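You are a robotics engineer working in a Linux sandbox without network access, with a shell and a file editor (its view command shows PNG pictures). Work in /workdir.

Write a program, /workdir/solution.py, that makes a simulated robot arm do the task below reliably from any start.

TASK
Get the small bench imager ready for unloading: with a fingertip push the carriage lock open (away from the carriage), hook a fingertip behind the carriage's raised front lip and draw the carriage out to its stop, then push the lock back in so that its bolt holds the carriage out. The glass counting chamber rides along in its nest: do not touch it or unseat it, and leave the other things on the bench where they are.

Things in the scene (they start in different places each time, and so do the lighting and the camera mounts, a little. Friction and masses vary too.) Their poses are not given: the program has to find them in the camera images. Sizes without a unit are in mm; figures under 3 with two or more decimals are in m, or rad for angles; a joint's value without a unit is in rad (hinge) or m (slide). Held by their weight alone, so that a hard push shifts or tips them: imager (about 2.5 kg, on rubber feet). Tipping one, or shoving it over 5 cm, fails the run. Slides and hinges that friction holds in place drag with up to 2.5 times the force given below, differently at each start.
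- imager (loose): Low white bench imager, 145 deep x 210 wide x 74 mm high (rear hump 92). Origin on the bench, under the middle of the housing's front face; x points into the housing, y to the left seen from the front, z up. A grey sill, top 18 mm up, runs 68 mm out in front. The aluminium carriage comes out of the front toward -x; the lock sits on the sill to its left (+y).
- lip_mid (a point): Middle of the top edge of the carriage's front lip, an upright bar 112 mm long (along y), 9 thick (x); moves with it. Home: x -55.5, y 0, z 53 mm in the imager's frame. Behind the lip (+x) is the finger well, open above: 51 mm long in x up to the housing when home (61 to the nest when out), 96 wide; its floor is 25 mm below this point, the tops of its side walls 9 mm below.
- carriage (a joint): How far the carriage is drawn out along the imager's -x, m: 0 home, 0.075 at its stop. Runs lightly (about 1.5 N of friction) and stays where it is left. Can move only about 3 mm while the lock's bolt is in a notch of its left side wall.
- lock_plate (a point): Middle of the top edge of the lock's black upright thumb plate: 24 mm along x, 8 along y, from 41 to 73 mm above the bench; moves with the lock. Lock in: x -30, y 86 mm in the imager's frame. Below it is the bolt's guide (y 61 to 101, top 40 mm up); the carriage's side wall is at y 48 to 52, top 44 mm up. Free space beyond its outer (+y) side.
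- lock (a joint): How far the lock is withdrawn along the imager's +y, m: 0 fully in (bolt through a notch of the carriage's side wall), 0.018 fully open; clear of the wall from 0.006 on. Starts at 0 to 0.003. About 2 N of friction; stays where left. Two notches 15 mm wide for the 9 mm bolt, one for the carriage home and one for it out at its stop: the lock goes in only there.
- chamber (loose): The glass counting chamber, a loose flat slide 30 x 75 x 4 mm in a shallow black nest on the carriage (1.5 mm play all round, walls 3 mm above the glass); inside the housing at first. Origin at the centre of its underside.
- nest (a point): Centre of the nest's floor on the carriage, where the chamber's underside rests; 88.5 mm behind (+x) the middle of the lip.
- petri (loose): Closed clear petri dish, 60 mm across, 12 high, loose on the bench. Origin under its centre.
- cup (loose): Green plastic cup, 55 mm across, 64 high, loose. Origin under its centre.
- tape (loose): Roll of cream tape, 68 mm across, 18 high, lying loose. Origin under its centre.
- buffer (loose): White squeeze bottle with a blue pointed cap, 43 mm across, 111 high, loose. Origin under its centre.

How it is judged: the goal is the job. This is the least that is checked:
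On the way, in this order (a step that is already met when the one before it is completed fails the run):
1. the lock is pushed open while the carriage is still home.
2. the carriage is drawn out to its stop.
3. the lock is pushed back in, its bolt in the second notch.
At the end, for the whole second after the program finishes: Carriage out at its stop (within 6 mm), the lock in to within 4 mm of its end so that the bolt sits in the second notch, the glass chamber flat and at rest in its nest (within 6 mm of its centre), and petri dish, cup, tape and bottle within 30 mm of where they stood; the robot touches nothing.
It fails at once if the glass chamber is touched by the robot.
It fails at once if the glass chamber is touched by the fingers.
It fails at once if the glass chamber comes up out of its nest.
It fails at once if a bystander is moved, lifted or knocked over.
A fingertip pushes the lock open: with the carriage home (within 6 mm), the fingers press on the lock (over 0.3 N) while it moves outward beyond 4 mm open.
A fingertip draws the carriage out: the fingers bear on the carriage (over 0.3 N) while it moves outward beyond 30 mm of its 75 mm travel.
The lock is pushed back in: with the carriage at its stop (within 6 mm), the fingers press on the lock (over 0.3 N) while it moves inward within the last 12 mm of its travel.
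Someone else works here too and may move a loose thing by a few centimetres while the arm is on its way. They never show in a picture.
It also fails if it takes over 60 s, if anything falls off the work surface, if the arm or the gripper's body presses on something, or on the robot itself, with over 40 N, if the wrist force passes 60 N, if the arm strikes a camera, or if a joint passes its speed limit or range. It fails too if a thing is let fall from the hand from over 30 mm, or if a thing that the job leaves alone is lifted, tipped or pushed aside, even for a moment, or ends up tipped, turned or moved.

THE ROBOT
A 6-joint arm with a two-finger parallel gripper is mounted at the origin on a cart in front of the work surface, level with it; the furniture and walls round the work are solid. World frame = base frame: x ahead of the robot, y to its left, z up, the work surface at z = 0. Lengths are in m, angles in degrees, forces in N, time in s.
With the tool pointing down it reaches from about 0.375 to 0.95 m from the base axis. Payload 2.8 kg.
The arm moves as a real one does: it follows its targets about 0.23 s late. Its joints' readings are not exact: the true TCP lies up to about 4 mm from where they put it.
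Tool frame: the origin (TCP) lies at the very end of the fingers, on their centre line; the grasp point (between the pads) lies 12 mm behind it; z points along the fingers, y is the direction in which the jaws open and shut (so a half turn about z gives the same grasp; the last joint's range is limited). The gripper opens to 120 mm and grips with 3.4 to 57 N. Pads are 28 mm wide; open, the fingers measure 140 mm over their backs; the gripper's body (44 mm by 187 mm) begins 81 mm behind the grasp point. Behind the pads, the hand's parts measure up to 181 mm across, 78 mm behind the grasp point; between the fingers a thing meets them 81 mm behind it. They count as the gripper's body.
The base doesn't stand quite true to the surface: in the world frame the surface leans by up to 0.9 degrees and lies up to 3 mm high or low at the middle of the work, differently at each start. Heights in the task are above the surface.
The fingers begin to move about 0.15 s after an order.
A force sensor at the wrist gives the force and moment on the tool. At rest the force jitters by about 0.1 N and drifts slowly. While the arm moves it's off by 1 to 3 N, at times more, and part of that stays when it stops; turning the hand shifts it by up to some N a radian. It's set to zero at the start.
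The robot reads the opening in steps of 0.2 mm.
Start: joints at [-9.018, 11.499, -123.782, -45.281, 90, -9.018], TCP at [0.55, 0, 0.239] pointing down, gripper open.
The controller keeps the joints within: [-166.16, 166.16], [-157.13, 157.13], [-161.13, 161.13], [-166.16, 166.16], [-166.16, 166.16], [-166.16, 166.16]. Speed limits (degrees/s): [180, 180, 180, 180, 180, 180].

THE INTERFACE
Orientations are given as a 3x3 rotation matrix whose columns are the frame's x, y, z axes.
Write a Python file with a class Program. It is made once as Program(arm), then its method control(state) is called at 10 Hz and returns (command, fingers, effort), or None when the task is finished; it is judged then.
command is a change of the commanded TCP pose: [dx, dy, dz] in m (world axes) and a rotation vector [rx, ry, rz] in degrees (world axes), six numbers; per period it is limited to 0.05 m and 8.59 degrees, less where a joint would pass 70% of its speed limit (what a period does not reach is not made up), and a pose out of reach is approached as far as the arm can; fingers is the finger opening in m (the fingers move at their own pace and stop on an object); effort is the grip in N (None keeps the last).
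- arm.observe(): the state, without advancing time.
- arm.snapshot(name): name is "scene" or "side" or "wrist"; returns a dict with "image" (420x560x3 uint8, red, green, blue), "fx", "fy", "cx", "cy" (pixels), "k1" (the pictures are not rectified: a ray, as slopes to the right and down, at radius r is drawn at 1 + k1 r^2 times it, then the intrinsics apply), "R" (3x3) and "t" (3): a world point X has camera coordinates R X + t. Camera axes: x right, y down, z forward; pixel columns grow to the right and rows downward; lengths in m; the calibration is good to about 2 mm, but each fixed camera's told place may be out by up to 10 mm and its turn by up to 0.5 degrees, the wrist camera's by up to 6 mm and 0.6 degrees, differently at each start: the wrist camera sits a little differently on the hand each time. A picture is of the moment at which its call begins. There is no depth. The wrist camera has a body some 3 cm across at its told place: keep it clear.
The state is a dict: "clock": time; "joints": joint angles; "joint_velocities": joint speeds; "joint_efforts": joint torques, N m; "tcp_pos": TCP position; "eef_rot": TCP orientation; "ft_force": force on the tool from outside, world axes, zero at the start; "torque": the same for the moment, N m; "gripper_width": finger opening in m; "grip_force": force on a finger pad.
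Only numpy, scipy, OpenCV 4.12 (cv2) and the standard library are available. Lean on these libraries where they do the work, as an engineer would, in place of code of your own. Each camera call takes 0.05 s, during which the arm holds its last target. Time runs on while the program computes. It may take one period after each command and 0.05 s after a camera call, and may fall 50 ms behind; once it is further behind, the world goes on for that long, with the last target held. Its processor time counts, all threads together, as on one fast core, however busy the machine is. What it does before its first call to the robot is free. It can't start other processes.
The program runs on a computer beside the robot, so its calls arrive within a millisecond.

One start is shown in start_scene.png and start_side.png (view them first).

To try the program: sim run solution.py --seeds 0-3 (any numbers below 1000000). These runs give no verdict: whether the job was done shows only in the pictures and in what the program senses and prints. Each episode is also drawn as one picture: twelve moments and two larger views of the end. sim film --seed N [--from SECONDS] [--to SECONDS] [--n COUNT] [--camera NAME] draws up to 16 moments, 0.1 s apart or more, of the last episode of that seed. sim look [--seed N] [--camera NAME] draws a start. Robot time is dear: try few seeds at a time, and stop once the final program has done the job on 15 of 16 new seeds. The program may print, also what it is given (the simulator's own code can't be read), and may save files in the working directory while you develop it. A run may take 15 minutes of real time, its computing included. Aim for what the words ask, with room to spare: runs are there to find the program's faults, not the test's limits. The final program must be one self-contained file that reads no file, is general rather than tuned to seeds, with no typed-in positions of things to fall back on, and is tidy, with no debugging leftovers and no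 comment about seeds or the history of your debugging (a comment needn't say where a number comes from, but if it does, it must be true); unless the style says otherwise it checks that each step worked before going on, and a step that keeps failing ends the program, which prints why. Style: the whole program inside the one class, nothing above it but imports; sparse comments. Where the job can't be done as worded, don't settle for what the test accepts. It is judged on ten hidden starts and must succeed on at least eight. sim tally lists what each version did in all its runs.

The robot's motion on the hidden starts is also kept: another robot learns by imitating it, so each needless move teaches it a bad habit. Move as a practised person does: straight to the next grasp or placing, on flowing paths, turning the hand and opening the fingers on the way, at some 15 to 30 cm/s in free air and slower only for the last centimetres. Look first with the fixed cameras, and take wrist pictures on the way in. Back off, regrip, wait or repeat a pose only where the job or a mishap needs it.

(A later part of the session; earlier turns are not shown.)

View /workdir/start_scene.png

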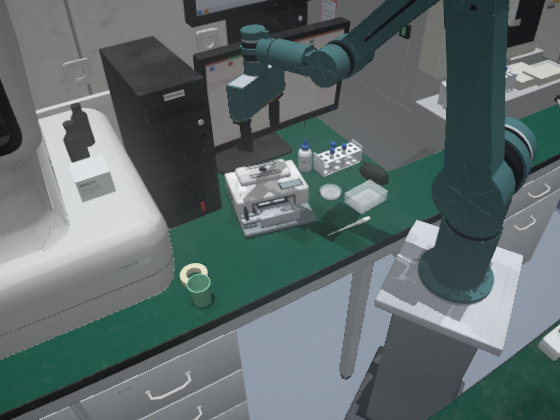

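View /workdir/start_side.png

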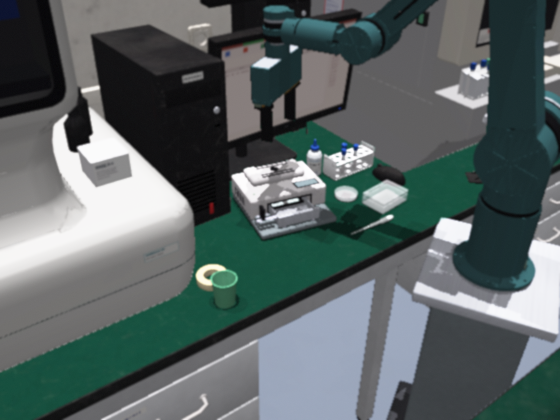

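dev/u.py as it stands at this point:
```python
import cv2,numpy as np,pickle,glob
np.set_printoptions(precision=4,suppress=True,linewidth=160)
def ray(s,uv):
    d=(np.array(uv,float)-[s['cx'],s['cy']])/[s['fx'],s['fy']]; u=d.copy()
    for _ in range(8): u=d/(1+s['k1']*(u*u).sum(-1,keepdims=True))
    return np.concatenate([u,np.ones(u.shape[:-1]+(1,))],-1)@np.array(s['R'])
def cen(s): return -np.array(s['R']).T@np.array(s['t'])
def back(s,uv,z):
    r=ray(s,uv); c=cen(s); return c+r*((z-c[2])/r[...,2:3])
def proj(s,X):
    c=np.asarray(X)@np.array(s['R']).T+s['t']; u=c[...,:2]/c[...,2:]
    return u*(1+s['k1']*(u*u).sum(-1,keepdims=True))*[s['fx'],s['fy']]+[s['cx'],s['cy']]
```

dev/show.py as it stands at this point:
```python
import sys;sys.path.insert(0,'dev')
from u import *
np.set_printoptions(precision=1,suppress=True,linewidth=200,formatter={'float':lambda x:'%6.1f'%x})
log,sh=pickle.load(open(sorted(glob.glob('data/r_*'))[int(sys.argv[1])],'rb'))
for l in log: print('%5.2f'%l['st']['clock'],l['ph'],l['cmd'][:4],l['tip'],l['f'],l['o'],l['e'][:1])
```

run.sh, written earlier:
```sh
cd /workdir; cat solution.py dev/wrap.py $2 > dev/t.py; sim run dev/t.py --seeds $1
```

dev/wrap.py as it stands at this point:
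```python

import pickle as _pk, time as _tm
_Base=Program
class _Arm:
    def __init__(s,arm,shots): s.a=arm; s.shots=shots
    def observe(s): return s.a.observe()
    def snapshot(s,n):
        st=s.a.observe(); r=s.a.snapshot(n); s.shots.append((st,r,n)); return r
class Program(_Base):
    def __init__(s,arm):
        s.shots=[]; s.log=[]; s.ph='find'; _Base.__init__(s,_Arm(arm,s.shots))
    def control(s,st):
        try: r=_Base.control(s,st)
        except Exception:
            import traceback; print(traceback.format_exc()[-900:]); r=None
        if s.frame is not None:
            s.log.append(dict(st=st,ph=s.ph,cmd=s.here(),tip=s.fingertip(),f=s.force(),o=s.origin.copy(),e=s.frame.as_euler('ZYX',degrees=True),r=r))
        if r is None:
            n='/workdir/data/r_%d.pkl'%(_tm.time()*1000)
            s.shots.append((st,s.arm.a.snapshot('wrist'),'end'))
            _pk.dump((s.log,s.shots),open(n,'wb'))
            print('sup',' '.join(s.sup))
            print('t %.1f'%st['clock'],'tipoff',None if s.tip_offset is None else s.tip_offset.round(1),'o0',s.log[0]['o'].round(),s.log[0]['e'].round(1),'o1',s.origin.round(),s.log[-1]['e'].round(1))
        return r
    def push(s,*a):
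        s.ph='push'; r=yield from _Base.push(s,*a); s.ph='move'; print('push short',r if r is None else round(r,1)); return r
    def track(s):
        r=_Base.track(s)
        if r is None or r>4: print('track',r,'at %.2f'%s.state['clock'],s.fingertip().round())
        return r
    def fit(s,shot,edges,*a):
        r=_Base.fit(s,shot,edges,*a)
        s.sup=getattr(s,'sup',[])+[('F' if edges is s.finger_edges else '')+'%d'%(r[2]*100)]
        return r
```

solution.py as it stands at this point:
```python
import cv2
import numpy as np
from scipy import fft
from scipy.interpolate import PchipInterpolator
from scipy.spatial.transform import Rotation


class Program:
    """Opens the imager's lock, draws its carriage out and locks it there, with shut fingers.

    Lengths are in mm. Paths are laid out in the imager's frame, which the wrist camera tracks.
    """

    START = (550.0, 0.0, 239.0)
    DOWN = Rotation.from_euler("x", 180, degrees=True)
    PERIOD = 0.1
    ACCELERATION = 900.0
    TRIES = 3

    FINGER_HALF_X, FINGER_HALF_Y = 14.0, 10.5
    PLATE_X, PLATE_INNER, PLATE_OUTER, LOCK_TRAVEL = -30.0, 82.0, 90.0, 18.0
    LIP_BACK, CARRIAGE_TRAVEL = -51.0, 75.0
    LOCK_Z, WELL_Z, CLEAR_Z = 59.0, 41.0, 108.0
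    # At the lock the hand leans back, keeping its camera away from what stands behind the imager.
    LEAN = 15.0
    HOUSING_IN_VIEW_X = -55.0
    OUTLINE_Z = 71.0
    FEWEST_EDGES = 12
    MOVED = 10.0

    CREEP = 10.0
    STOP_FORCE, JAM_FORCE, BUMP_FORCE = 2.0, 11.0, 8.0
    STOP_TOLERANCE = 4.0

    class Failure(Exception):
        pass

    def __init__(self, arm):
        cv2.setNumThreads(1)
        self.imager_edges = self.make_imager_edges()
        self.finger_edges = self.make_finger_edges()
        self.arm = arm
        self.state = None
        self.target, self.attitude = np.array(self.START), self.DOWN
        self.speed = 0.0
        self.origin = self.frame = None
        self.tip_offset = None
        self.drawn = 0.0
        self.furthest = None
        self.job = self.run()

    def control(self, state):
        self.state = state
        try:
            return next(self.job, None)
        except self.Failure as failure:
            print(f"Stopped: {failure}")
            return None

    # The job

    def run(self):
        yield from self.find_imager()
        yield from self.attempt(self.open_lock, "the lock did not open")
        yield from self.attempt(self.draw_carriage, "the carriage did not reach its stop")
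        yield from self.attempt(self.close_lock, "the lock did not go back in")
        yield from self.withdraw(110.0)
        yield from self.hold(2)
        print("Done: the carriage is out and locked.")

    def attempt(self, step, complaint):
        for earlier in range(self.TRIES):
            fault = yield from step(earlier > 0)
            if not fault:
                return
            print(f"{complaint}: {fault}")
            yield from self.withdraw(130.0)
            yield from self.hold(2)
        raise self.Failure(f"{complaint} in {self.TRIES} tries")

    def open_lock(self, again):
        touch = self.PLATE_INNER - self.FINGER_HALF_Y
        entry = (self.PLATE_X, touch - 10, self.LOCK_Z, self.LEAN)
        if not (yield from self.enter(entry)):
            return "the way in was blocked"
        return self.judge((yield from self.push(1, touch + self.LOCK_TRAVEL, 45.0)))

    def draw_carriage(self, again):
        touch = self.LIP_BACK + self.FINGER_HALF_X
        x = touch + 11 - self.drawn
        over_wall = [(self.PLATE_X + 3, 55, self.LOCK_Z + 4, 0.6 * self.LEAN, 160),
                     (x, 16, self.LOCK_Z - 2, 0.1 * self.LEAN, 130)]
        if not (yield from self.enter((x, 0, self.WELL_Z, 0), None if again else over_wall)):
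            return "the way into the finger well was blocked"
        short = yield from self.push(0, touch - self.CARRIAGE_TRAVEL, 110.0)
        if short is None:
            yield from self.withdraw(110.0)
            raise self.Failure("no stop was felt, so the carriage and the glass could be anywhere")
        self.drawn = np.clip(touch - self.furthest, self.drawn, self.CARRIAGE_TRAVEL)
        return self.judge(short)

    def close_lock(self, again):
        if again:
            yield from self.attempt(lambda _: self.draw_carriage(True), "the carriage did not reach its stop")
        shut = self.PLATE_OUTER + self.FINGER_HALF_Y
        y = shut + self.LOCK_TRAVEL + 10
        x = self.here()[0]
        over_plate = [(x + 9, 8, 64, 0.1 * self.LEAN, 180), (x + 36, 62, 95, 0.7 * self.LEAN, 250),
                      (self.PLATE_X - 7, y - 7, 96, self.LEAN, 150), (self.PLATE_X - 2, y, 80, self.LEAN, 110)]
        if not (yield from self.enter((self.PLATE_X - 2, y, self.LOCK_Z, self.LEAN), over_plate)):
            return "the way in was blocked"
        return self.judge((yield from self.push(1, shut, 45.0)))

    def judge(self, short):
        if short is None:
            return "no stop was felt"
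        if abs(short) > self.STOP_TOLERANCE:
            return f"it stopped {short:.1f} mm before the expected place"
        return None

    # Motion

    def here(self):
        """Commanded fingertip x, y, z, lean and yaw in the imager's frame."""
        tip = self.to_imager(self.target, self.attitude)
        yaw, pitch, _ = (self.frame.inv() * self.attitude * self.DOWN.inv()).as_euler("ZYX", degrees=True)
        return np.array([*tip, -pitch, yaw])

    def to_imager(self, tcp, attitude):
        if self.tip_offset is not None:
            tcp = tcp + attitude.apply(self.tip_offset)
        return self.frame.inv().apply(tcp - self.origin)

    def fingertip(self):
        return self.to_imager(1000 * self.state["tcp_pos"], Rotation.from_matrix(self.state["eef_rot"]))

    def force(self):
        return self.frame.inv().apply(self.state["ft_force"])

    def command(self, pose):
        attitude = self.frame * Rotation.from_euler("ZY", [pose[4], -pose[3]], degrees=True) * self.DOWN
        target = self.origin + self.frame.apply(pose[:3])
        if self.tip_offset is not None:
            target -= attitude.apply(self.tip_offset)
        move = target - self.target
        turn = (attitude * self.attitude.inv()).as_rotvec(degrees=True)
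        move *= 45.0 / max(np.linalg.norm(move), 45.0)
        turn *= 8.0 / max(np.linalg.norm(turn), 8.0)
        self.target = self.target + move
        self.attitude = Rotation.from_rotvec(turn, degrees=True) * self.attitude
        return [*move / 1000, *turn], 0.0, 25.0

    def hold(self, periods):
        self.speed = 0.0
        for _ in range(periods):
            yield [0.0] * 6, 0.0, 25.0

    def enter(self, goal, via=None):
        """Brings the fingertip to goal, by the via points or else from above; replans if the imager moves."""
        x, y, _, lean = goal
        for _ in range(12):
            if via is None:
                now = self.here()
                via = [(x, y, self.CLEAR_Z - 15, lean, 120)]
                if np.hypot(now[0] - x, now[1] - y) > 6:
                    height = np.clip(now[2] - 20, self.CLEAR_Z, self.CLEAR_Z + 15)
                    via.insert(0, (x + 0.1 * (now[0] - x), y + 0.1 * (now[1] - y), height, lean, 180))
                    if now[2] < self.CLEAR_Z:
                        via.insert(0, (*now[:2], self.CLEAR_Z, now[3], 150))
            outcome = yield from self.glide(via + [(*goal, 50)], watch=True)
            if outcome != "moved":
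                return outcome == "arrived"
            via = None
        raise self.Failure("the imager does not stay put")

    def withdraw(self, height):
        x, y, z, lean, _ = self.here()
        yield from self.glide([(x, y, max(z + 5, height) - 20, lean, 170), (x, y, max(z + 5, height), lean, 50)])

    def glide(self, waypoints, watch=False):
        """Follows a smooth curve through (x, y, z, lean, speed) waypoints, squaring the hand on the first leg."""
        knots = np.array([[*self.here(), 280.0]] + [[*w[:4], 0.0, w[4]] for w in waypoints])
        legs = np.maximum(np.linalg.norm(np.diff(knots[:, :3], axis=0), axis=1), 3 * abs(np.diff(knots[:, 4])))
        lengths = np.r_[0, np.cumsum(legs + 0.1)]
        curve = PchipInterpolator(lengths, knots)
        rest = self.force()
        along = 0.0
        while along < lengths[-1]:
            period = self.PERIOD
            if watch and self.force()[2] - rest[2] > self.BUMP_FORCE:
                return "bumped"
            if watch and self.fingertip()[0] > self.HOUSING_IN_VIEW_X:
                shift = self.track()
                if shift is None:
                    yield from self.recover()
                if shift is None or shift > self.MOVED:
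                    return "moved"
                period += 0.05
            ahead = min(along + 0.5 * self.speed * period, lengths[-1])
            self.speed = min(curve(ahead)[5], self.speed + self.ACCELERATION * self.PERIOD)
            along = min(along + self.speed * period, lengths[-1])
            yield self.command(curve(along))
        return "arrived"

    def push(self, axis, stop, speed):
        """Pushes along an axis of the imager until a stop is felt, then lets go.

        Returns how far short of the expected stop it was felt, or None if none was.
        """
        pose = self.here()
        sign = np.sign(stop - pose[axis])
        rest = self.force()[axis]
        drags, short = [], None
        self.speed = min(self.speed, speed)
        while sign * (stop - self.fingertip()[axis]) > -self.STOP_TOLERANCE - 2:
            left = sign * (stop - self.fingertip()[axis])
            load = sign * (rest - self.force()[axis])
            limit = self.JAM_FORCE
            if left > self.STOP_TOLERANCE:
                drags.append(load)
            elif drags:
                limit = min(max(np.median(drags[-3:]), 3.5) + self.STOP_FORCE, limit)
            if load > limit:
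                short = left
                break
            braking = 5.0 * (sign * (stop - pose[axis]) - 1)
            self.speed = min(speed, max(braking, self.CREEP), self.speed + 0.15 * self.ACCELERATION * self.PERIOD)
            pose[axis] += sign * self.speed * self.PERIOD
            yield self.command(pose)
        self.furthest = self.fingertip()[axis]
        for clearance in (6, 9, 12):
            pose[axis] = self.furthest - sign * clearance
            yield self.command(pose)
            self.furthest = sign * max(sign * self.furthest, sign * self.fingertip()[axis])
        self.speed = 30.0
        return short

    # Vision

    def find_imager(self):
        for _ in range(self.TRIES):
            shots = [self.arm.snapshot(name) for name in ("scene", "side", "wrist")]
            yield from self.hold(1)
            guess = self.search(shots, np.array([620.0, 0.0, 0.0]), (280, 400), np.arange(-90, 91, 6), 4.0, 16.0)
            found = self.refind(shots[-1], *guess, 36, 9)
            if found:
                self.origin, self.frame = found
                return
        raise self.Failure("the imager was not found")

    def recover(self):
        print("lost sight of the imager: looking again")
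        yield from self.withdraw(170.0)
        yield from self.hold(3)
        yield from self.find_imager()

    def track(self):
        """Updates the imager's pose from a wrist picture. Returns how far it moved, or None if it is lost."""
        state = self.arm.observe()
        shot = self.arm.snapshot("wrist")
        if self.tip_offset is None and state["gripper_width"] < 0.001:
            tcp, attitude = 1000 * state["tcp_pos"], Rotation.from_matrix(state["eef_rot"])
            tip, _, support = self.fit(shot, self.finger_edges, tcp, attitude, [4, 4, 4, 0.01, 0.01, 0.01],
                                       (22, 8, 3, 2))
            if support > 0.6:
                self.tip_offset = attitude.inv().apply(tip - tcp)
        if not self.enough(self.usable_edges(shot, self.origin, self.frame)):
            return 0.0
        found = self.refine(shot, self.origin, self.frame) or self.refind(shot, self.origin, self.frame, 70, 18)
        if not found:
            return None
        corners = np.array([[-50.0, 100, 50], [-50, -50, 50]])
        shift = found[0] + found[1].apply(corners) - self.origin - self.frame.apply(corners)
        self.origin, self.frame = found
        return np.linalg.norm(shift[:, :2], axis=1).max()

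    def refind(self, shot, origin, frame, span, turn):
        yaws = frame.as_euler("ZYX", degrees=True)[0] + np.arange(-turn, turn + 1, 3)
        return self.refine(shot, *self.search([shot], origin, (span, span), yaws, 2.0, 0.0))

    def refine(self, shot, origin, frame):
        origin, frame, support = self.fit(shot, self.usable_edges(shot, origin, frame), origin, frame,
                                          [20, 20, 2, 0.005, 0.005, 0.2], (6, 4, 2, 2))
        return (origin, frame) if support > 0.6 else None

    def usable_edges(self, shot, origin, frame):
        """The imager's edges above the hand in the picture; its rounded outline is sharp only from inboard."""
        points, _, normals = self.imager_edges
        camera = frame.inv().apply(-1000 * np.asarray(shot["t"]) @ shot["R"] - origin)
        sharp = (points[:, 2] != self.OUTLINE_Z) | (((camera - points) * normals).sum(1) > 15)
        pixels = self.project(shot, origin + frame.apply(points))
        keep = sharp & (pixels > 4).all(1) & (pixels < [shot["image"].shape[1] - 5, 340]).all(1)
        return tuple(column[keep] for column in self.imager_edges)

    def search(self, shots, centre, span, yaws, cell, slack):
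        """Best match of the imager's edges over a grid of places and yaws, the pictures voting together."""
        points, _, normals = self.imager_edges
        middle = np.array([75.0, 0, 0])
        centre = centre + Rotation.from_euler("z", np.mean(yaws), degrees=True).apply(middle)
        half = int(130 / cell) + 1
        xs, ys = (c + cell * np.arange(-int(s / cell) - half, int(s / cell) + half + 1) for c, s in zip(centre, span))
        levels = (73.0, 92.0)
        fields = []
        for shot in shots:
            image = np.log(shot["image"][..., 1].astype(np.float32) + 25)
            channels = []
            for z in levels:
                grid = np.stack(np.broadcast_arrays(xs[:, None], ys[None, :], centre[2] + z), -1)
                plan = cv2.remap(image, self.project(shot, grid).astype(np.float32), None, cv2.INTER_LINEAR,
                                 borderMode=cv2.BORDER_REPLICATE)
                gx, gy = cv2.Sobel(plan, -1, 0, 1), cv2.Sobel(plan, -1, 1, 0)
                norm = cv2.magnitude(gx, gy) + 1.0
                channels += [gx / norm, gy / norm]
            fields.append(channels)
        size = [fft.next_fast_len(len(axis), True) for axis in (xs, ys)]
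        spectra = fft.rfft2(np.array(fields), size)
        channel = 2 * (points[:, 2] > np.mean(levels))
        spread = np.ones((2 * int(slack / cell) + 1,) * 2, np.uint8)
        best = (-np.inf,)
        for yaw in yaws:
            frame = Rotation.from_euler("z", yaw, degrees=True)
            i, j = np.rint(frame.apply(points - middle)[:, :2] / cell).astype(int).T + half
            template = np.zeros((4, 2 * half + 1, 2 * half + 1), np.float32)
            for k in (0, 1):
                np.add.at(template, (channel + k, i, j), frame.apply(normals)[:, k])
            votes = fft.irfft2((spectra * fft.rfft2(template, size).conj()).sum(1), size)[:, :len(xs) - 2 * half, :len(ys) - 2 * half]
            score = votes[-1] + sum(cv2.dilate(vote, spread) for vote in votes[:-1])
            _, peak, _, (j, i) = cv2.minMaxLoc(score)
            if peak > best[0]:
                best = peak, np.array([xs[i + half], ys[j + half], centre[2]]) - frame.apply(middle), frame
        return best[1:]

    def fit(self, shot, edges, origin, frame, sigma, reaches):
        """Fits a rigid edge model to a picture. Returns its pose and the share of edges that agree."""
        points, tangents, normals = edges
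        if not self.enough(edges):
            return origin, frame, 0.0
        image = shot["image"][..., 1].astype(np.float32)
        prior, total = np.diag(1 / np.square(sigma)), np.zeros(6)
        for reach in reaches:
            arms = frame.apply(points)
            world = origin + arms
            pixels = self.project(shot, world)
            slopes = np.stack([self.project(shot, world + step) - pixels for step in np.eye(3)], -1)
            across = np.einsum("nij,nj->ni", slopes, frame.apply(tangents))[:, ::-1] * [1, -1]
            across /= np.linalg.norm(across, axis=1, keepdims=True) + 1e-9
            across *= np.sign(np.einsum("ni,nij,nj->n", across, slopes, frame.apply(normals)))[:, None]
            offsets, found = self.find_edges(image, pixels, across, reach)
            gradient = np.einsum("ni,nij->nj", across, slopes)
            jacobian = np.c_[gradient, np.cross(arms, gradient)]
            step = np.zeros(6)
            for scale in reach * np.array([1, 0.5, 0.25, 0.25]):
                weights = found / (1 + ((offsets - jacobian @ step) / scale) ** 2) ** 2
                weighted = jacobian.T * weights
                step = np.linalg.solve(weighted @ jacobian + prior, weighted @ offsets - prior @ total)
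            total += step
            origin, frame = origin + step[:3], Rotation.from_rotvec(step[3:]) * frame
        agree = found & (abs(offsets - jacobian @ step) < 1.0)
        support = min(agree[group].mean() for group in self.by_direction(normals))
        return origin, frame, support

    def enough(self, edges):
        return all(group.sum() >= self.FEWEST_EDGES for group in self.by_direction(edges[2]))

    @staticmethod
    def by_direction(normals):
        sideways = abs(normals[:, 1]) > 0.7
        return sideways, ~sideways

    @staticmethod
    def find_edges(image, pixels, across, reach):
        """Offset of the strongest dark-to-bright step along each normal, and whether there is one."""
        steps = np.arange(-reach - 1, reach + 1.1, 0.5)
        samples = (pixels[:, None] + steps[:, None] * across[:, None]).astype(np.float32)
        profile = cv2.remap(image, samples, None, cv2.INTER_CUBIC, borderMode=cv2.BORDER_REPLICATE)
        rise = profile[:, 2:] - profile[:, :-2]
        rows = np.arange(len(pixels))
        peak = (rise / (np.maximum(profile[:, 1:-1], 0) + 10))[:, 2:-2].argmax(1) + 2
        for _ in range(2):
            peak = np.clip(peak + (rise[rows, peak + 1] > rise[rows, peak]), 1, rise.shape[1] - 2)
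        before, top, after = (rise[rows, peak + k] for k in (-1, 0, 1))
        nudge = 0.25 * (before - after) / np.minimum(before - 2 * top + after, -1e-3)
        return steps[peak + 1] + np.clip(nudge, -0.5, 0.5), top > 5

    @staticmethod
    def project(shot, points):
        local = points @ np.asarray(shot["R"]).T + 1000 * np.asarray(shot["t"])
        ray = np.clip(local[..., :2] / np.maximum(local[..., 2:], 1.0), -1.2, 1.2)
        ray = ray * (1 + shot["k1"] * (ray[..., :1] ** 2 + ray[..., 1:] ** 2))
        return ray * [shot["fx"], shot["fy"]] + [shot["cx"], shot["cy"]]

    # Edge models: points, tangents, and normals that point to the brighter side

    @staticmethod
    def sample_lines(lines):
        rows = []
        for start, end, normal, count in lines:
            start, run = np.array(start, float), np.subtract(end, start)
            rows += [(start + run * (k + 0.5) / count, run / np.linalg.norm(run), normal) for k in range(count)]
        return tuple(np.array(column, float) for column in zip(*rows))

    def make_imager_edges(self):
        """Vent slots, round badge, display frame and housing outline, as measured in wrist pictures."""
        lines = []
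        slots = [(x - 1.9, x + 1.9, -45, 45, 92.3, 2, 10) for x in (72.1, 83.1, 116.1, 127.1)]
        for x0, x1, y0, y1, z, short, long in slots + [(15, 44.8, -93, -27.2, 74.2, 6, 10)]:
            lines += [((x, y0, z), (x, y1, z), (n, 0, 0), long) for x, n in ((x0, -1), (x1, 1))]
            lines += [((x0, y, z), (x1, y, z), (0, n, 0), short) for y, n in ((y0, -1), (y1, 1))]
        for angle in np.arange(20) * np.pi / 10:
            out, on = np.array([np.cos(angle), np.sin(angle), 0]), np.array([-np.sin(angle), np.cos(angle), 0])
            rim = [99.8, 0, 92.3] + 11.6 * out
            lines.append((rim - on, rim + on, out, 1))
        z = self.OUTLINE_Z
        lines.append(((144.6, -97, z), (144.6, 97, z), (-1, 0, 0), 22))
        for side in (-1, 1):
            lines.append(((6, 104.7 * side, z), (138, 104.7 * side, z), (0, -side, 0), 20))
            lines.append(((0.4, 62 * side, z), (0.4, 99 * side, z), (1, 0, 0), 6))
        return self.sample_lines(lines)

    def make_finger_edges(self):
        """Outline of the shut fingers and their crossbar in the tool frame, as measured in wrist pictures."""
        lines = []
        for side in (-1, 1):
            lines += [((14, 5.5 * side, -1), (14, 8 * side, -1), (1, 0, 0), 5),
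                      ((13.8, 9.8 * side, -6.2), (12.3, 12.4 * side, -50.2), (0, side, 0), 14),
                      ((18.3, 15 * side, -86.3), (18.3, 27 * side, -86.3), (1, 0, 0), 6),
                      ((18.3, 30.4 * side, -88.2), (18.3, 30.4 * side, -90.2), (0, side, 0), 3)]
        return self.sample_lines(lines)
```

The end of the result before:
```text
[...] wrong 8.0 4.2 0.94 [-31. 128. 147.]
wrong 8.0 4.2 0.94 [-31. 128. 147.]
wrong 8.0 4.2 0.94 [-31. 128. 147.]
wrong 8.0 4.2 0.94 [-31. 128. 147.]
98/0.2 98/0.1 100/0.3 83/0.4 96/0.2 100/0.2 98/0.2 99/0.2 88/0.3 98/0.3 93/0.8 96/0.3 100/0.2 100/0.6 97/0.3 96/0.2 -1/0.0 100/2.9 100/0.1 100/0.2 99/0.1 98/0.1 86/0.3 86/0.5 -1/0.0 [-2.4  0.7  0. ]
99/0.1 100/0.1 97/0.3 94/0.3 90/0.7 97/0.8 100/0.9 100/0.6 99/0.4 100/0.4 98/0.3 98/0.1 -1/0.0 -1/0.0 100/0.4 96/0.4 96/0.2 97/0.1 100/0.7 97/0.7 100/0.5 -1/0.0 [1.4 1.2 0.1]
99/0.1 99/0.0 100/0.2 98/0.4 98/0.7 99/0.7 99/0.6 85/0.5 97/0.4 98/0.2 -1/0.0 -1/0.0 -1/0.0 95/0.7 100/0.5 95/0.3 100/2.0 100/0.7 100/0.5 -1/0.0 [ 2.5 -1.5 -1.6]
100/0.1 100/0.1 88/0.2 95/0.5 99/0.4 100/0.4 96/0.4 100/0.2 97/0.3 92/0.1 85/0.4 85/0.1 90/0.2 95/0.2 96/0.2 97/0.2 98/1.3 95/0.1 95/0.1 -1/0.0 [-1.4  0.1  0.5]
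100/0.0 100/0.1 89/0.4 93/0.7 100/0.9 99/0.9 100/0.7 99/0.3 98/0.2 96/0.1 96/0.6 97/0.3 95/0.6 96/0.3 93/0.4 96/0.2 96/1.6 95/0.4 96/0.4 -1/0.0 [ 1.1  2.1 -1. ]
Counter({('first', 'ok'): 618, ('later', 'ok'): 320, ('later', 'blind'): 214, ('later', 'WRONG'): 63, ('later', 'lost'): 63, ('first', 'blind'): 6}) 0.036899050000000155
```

```bash
cd /workdir; python3 - <<'E'
s=open('solution.py').read()
def rep(a,b):
    global s
    assert s.count(a)==1,a
    s=s.replace(a,b)
rep("""        move *= 45.0 / max(np.linalg.norm(move), 45.0)
        turn *= 8.0 / max(np.linalg.norm(turn), 8.0)
""","""        # Stay under the controller's limits: what it cuts off a command is not made up.
        move *= 40.0 / max(np.linalg.norm(move), 40.0)
        turn *= 6.5 / max(np.linalg.norm(turn), 6.5)
""")
rep("280.0]]","250.0]]")
rep("3 * abs(np.diff","5 * abs(np.diff")
rep("        rest = self.force()\n        along","        rest = max(self.force()[2], 0.0)\n        along")
rep("self.force()[2] - rest[2] >","self.force()[2] - rest >")
rep("            along = min(along + self.speed * period, lengths[-1])\n","            step = self.speed * period\n            along = along + step if along + 1.4 * step < lengths[-1] else lengths[-1]\n")
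rep("""        yield from self.withdraw(110.0)
        yield from self.hold(2)
        print("Done""","""        yield from self.withdraw(110.0)
        print("Done""")
rep("    START = (550.0, 0.0, 239.0)\n","    START = (550.0, 0.0, 239.0)  # the robot's commanded TCP at the start\n")
open('solution.py','w').write(s)
s=open('dev/wrap.py').read()
s=s.replace("            s.shots.append((st,s.arm.a.snapshot('wrist'),'end'))\n","            for c in ('scene','scene','scene','side','scene','wrist'): s.shots.append((st,s.arm.a.snapshot(c),'end'))\n")
open('dev/wrap.py','w').write(s)
E
cat > dev/end.py <<'E'
import sys;sys.path[:0]=['dev','.']
from u import *
from solution import *
rows=[]
for f in sorted(glob.glob('data/r_*'))[int(sys.argv[1]):]:
    log,sh=pickle.load(open(f,'rb'))
    w=sh[-1][1]['image'][110:370,230:560];a=sh[0][1]['image'][120:330,160:400];b=sh[-2][1]['image'][120:330,160:400]
    d=np.dstack([a[...,1],b[...,1],b[...,1]])
    rows.append(np.hstack([cv2.resize(w,(495,390),interpolation=cv2.INTER_CUBIC),cv2.resize(d,(446,390),interpolation=cv2.INTER_CUBIC)])[...,::-1])
    J=np.array([l['st']['joints'] for l in log]);cl=[]
    for l in log:
        st=l['st'];cam=st['tcp_pos']+st['eef_rot']@[.0836,-.0203,-.162];w_=.534-cam@[.88,-.475,0];u_=.376-cam@[.475,.88,0]
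        cl.append(np.hypot(max(w_,0),max(u_,0)))
    v=[np.linalg.norm(b['st']['tcp_pos']-a['st']['tcp_pos'])/(b['st']['clock']-a['st']['clock']) for a,b in zip(log,log[1:])]
    print(log[0]['o'].round(),'max dq',abs(np.diff(J,axis=0)).max().round(1),'q3min',J[:,2].min().round(),'cam-tower %.0f'%(1000*min(cl)),'vmax %.2f'%max(v))
if len(rows)%2: rows.append(rows[0]*0)
cv2.imwrite('m.png',np.vstack([np.hstack(rows[i:i+2]) for i in range(0,len(rows),2)]))
E
bash dev/run.sh 20-25 | grep -v drawn; python3 dev/end.py -6
```

View /workdir/m.png

```text
seed 20: ran (11.1 s)
  peaks (forces smoothed over 0.04 s; joint_speed as a share of its limit): {'wrist_N': 12.02, 'joint_speed': 0.33}
  printed:
    push short -0.8
    push short -0.1
    push short -0.5
    Done: the carriage is out and locked.
    sup 100 100 100 100 93 F100 100 100 100 100 99 87 97 100 100 98 100 100 100
    t 9.5 tipoff [ 1.  -0.9 -0.4] o0 [526.  35.   4.] [-40.7  -0.3  -0. ] o1 [525.  34.   3.] [-40.5  -0.6   0.4]
seed 21: ran (11.05 s)
  peaks (forces smoothed over 0.04 s; joint_speed as a share of its limit): {'wrist_N': 11.59, 'joint_speed': 0.33}
  printed:
    push short -0.9
    push short -0.4
    push short -0.6
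    Done: the carriage is out and locked.
    sup 99 99 100 99 94 F100 100 100 100 100 100 86 98 97 98 100 98 100 100
    t 9.4 tipoff [ 2.8 -0.5  0.5] o0 [529.  37.   2.] [-42.8  -0.   -0.5] o1 [526.  36.   3.] [-42.8   0.   -0.9]
seed 22: ran (11.4 s)
  peaks (forces smoothed over 0.04 s; joint_speed as a share of its limit): {'wrist_N': 13.77, 'joint_speed': 0.38}
  printed:
    push short -1.2
    push short -0.7
    push short -0.7
    Done: the carriage is out and locked.
    sup 100 99 100 100 92 F100 100 99 98 100 99 99 98 100 100 100 100 98 100 100 100
    t 9.8 tipoff [-1.1 -0.1  3.8] o0 [514.  30.  -3.] [-35.1  -0.    0.1] o1 [513.  30.  -4.] [-34.9  -0.4  -0.3]
seed 23: ran (11.15 s)
  peaks (forces smoothed over 0.04 s; joint_speed as a share of its limit): {'wrist_N': 12.52, 'joint_speed': 0.35}
  printed:
    push short -1.0
    push short 0.2
    push short -0.4
    Done: the carriage is out and locked.
    sup 100 100 100 100 82 F97 91 98 100 99 100 100 99 97 100 100 100 98 98 100 95 100
    t 9.6 tipoff [-0.7 -0.3 -3. ] o0 [498.  62.   9.] [-43.   -0.3   0. ] o1 [496.  63.   7.] [-42.8  -0.4   0.1]
seed 24: ran (8.55 s)
  peaks (forces smoothed over 0.04 s; joint_speed as a share of its limit): {'wrist_N': 13.51, 'joint_speed': 0.34}
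  printed:
    push short 3.7
    push short None
    Stopped: no stop was felt, so the carriage and the glass could be anywhere
    sup 93 98 98 91 90 F9 100 F18 99 F9 100 F18 100 F13 100 F9 100 F13 97 F13 100 F4 100 F18 96 F4 98 F22 98
    t 7.0 tipoff None o0 [514.  29.  -3.] [-39.8  -0.2   0.7] o1 [517.  24.  -2.] [-40.2  -0.4   1.3]
seed 25: ran (11.4 s)
  peaks (forces smoothed over 0.04 s; joint_speed as a share of its limit): {'wrist_N': 13.96, 'joint_speed': 0.33}
  printed:
    push short -0.7
    push short -0.5
    push short -0.9
    Done: the carriage is out and locked.
    sup 100 100 100 97 92 F79 100 100 100 97 97 85 97 93 100 98 92 97 100 100 100
    t 9.8 tipoff [-1.7 -4.5  1.4] o0 [506.  38.   1.] [-40.1   0.1   0.1] o1 [508.  36.  -1.] [-39.7  -0.1   0.2]
6 run
[526.  35.   4.] max dq 8.3 q3min -144.0 cam-tower 49 vmax 0.26
[529.  37.   2.] max dq 8.3 q3min -143.0 cam-tower 44 vmax 0.26
[498.  62.   9.] max dq 8.7 q3min -146.0 cam-tower 51 vmax 0.25
[514.  30.  -3.] max dq 9.0 q3min -147.0 cam-tower 51 vmax 0.26
[514.  29.  -3.] max dq 8.1 q3min -147.0 cam-tower 58 vmax 0.18
[506.  38.   1.] max dq 8.2 q3min -147.0 cam-tower 55 vmax 0.25
```

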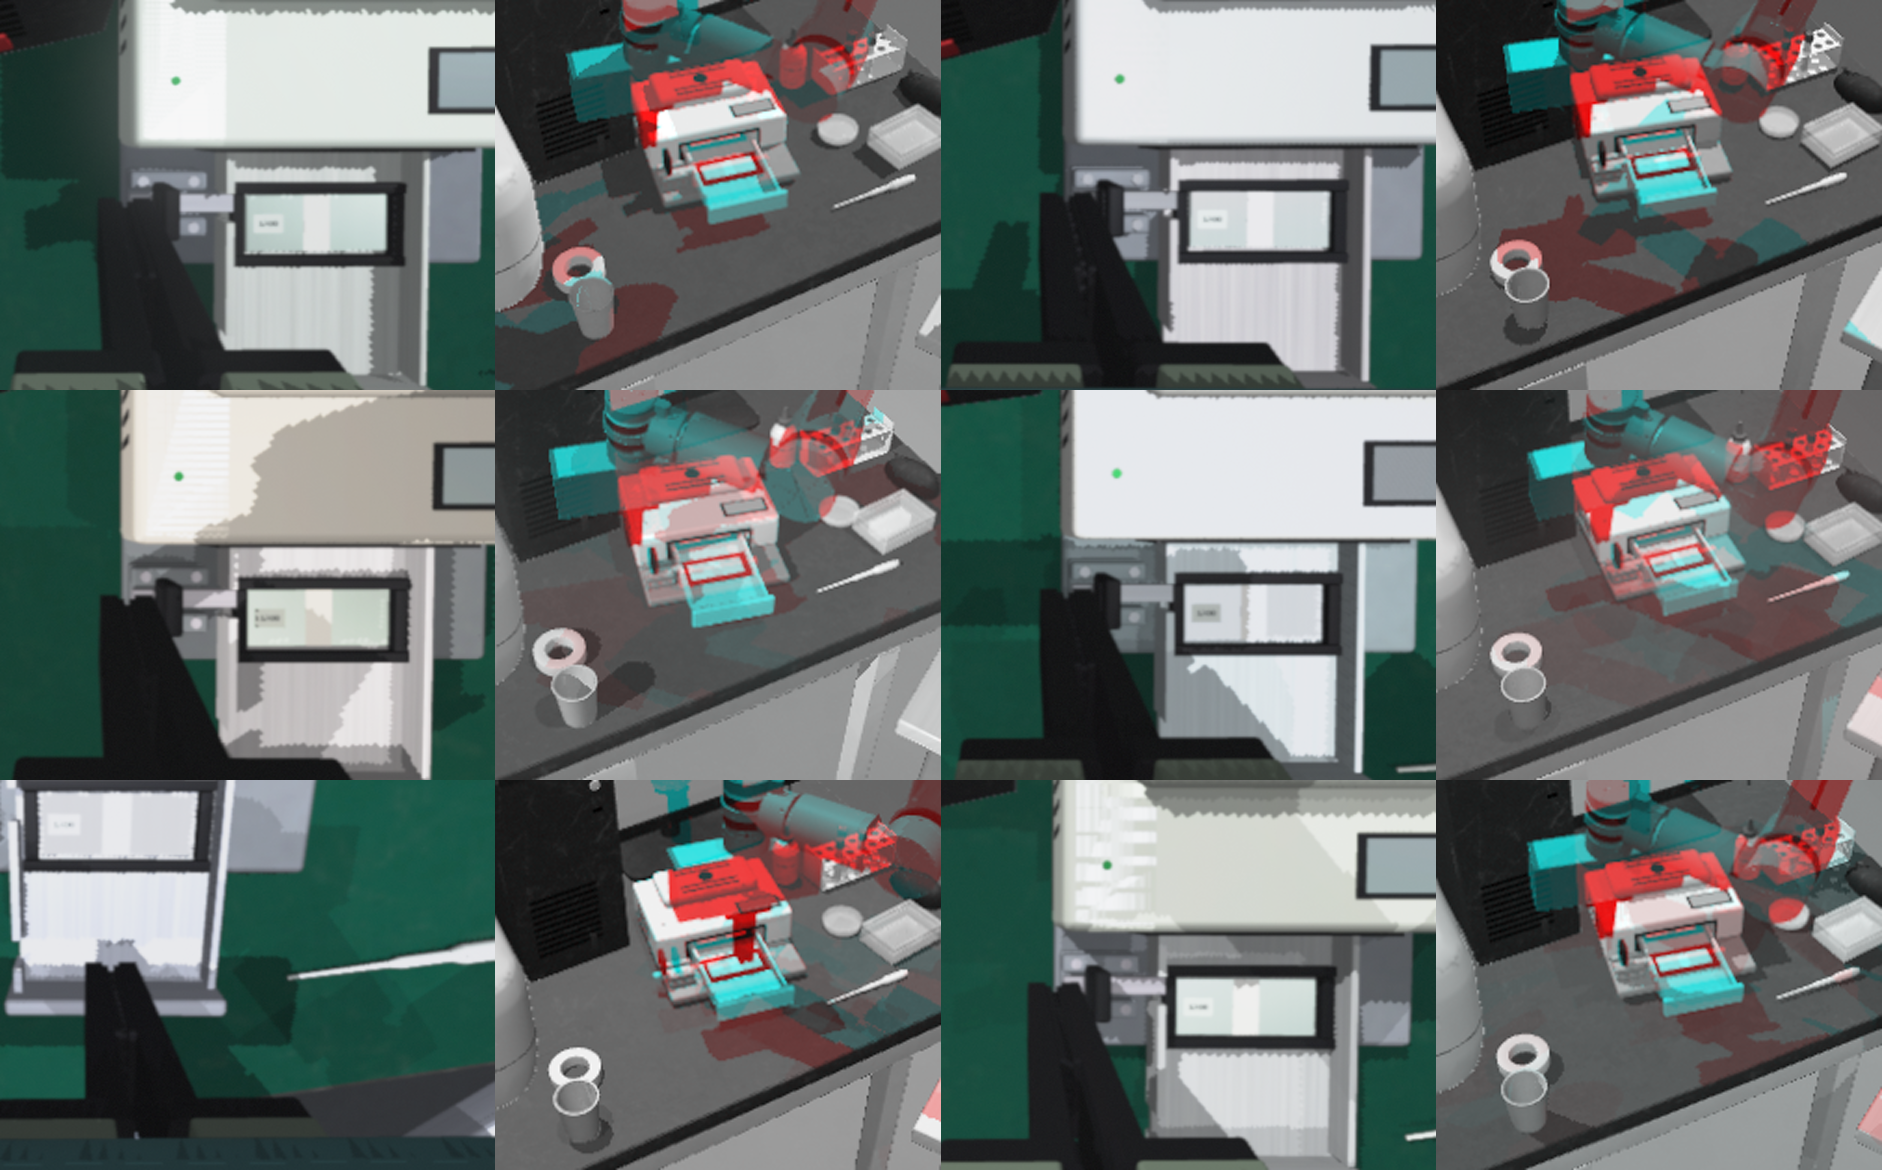

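```bash
cd /workdir; python3 dev/show.py -2 | tail -28; cat > dev/fv.py <<'E'
import sys;sys.path[:0]=['dev','.']
from u import *
from solution import *
log,sh=pickle.load(open(sorted(glob.glob('data/r_*'))[-2],'rb'));p=Program(None);out=[]
for st,s,k in (sh[7],sh[12]):
    im=cv2.resize(s['image'][220:400,220:500,::-1],None,fx=3.3,fy=3.3,interpolation=cv2.INTER_CUBIC);A=Rotation.from_matrix(st['eef_rot']);t=st['tcp_pos']*1000
    o,f,su=p.fit(s,p.finger_edges,t,A,[4,4,4,.01,.01,.01],(22,8,3,2))
    for (oo,ff),c in (((t,A),(0,0,255)),((o,f),(0,255,255))):
        for px in p.project(s,oo+ff.apply(p.finger_edges[0])): cv2.circle(im,tuple(((px-220+.5)*3.3).astype(int).tolist()),2,c,-1)
    out.append(im)
cv2.imwrite('m.png',np.hstack(out))
E
python3 dev/fv.py
```

View /workdir/m.png

```text
 4.25 push [ -59.5   -0.0   41.0   -0.0] [ -32.1    0.8   42.1] [   0.2    0.9    0.1] [ 517.0   23.8   -1.8] [ -40.2]
 4.35 push [ -70.5    0.0   41.0   -0.0] [ -37.5   -1.2   41.2] [   0.5    0.2    0.7] [ 517.0   23.8   -1.8] [ -40.2]
 4.45 push [ -81.5   -0.0   41.0   -0.0] [ -45.3   -1.2   41.1] [   4.6    0.7   -2.7] [ 517.0   23.8   -1.8] [ -40.2]
 4.55 push [ -92.5    0.0   41.0   -0.0] [ -55.3   -1.1   41.1] [   3.6   -1.9    2.0] [ 517.0   23.8   -1.8] [ -40.2]
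 4.65 push [-101.8   -0.0   41.0   -0.0] [ -66.4   -0.8   41.0] [   2.3   -2.5    2.3] [ 517.0   23.8   -1.8] [ -40.2]
 4.75 push [-106.4    0.0   41.0   -0.0] [ -78.0   -0.3   40.8] [   3.6   -2.5    2.3] [ 517.0   23.8   -1.8] [ -40.2]
 4.85 push [-108.7    0.0   41.0   -0.0] [ -88.9    0.0   40.6] [   3.2   -2.3    2.6] [ 517.0   23.8   -1.8] [ -40.2]
 4.95 push [-109.8   -0.0   41.0   -0.0] [ -97.7    0.2   40.5] [   3.2   -1.7    3.1] [ 517.0   23.8   -1.8] [ -40.2]
 5.05 push [-110.8    0.0   41.0   -0.0] [-103.4    0.3   40.5] [   2.7   -1.8    3.1] [ 517.0   23.8   -1.8] [ -40.2]
 5.15 push [-111.8   -0.0   41.0   -0.0] [-106.8    0.2   40.5] [   3.0   -1.8    2.6] [ 517.0   23.8   -1.8] [ -40.2]
 5.25 push [-112.8    0.0   41.0   -0.0] [-108.8    0.2   40.5] [   3.0   -1.4    2.2] [ 517.0   23.8   -1.8] [ -40.2]
 5.35 push [-113.8    0.0   41.0   -0.0] [-110.2    0.2   40.6] [   3.5   -0.9    2.0] [ 517.0   23.8   -1.8] [ -40.2]
 5.45 push [-114.8    0.0   41.0   -0.0] [-111.4    0.2   40.6] [   2.7   -1.1    2.1] [ 517.0   23.8   -1.8] [ -40.2]
 5.55 push [-115.8   -0.0   41.0   -0.0] [-112.5    0.2   40.6] [   2.8   -1.4    2.2] [ 517.0   23.8   -1.8] [ -40.2]
 5.65 push [-116.8   -0.0   41.0   -0.0] [-113.6    0.2   40.6] [   2.9   -1.1    2.4] [ 517.0   23.8   -1.8] [ -40.2]
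 5.75 push [-117.8   -0.0   41.0   -0.0] [-114.6    0.2   40.6] [   3.2   -1.6    2.7] [ 517.0   23.8   -1.8] [ -40.2]
 5.85 push [-118.8   -0.0   41.0   -0.0] [-115.7    0.2   40.6] [   3.1   -1.2    2.5] [ 517.0   23.8   -1.8] [ -40.2]
 5.95 push [-119.8    0.0   41.0   -0.0] [-116.7    0.2   40.6] [   3.0   -1.6    2.9] [ 517.0   23.8   -1.8] [ -40.2]
 6.05 push [-120.8    0.0   41.0   -0.0] [-117.7    0.2   40.6] [   3.1   -1.4    3.0] [ 517.0   23.8   -1.8] [ -40.2]
 6.15 push [-112.1   -0.0   41.0   -0.0] [-118.1    0.2   40.7] [   5.5   -1.1    0.7] [ 517.0   23.8   -1.8] [ -40.2]
 6.25 push [-109.2   -0.0   41.0   -0.0] [-118.2    0.2   40.7] [   8.4   -0.4   -1.4] [ 517.0   23.8   -1.8] [ -40.2]
 6.35 push [-106.2    0.0   41.0   -0.0] [-118.2    0.2   40.7] [   8.1   -0.8   -1.2] [ 517.0   23.8   -1.8] [ -40.2]
 6.45 move [-106.2    0.0   53.0   -0.0] [-118.1    0.3   40.5] [   3.1   -0.9    3.4] [ 517.0   23.8   -1.8] [ -40.2]
 6.55 move [-106.2    0.0   74.0   -0.0] [-117.3   -0.7   38.3] [  -0.2    0.3    0.4] [ 517.0   23.8   -1.8] [ -40.2]
 6.65 move [-106.2   -0.0   92.4   -0.0] [-114.2   -1.4   40.3] [   0.3    0.8   -0.3] [ 517.0   23.8   -1.8] [ -40.2]
 6.75 move [-106.2   -0.0  103.4   -0.0] [-110.7   -0.1   51.6] [  -0.5    0.4    0.1] [ 517.0   23.8   -1.8] [ -40.2]
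 6.85 move [-106.2    0.0  110.0   -0.0] [-107.0    2.6   68.8] [   0.3    0.5   -0.4] [ 517.0   23.8   -1.8] [ -40.2]
 6.95 move [-106.2    0.0  110.0   -0.0] [-106.2    3.2   85.0] [   0.2   -0.1    1.2] [ 517.0   23.8   -1.8] [ -40.2]
```

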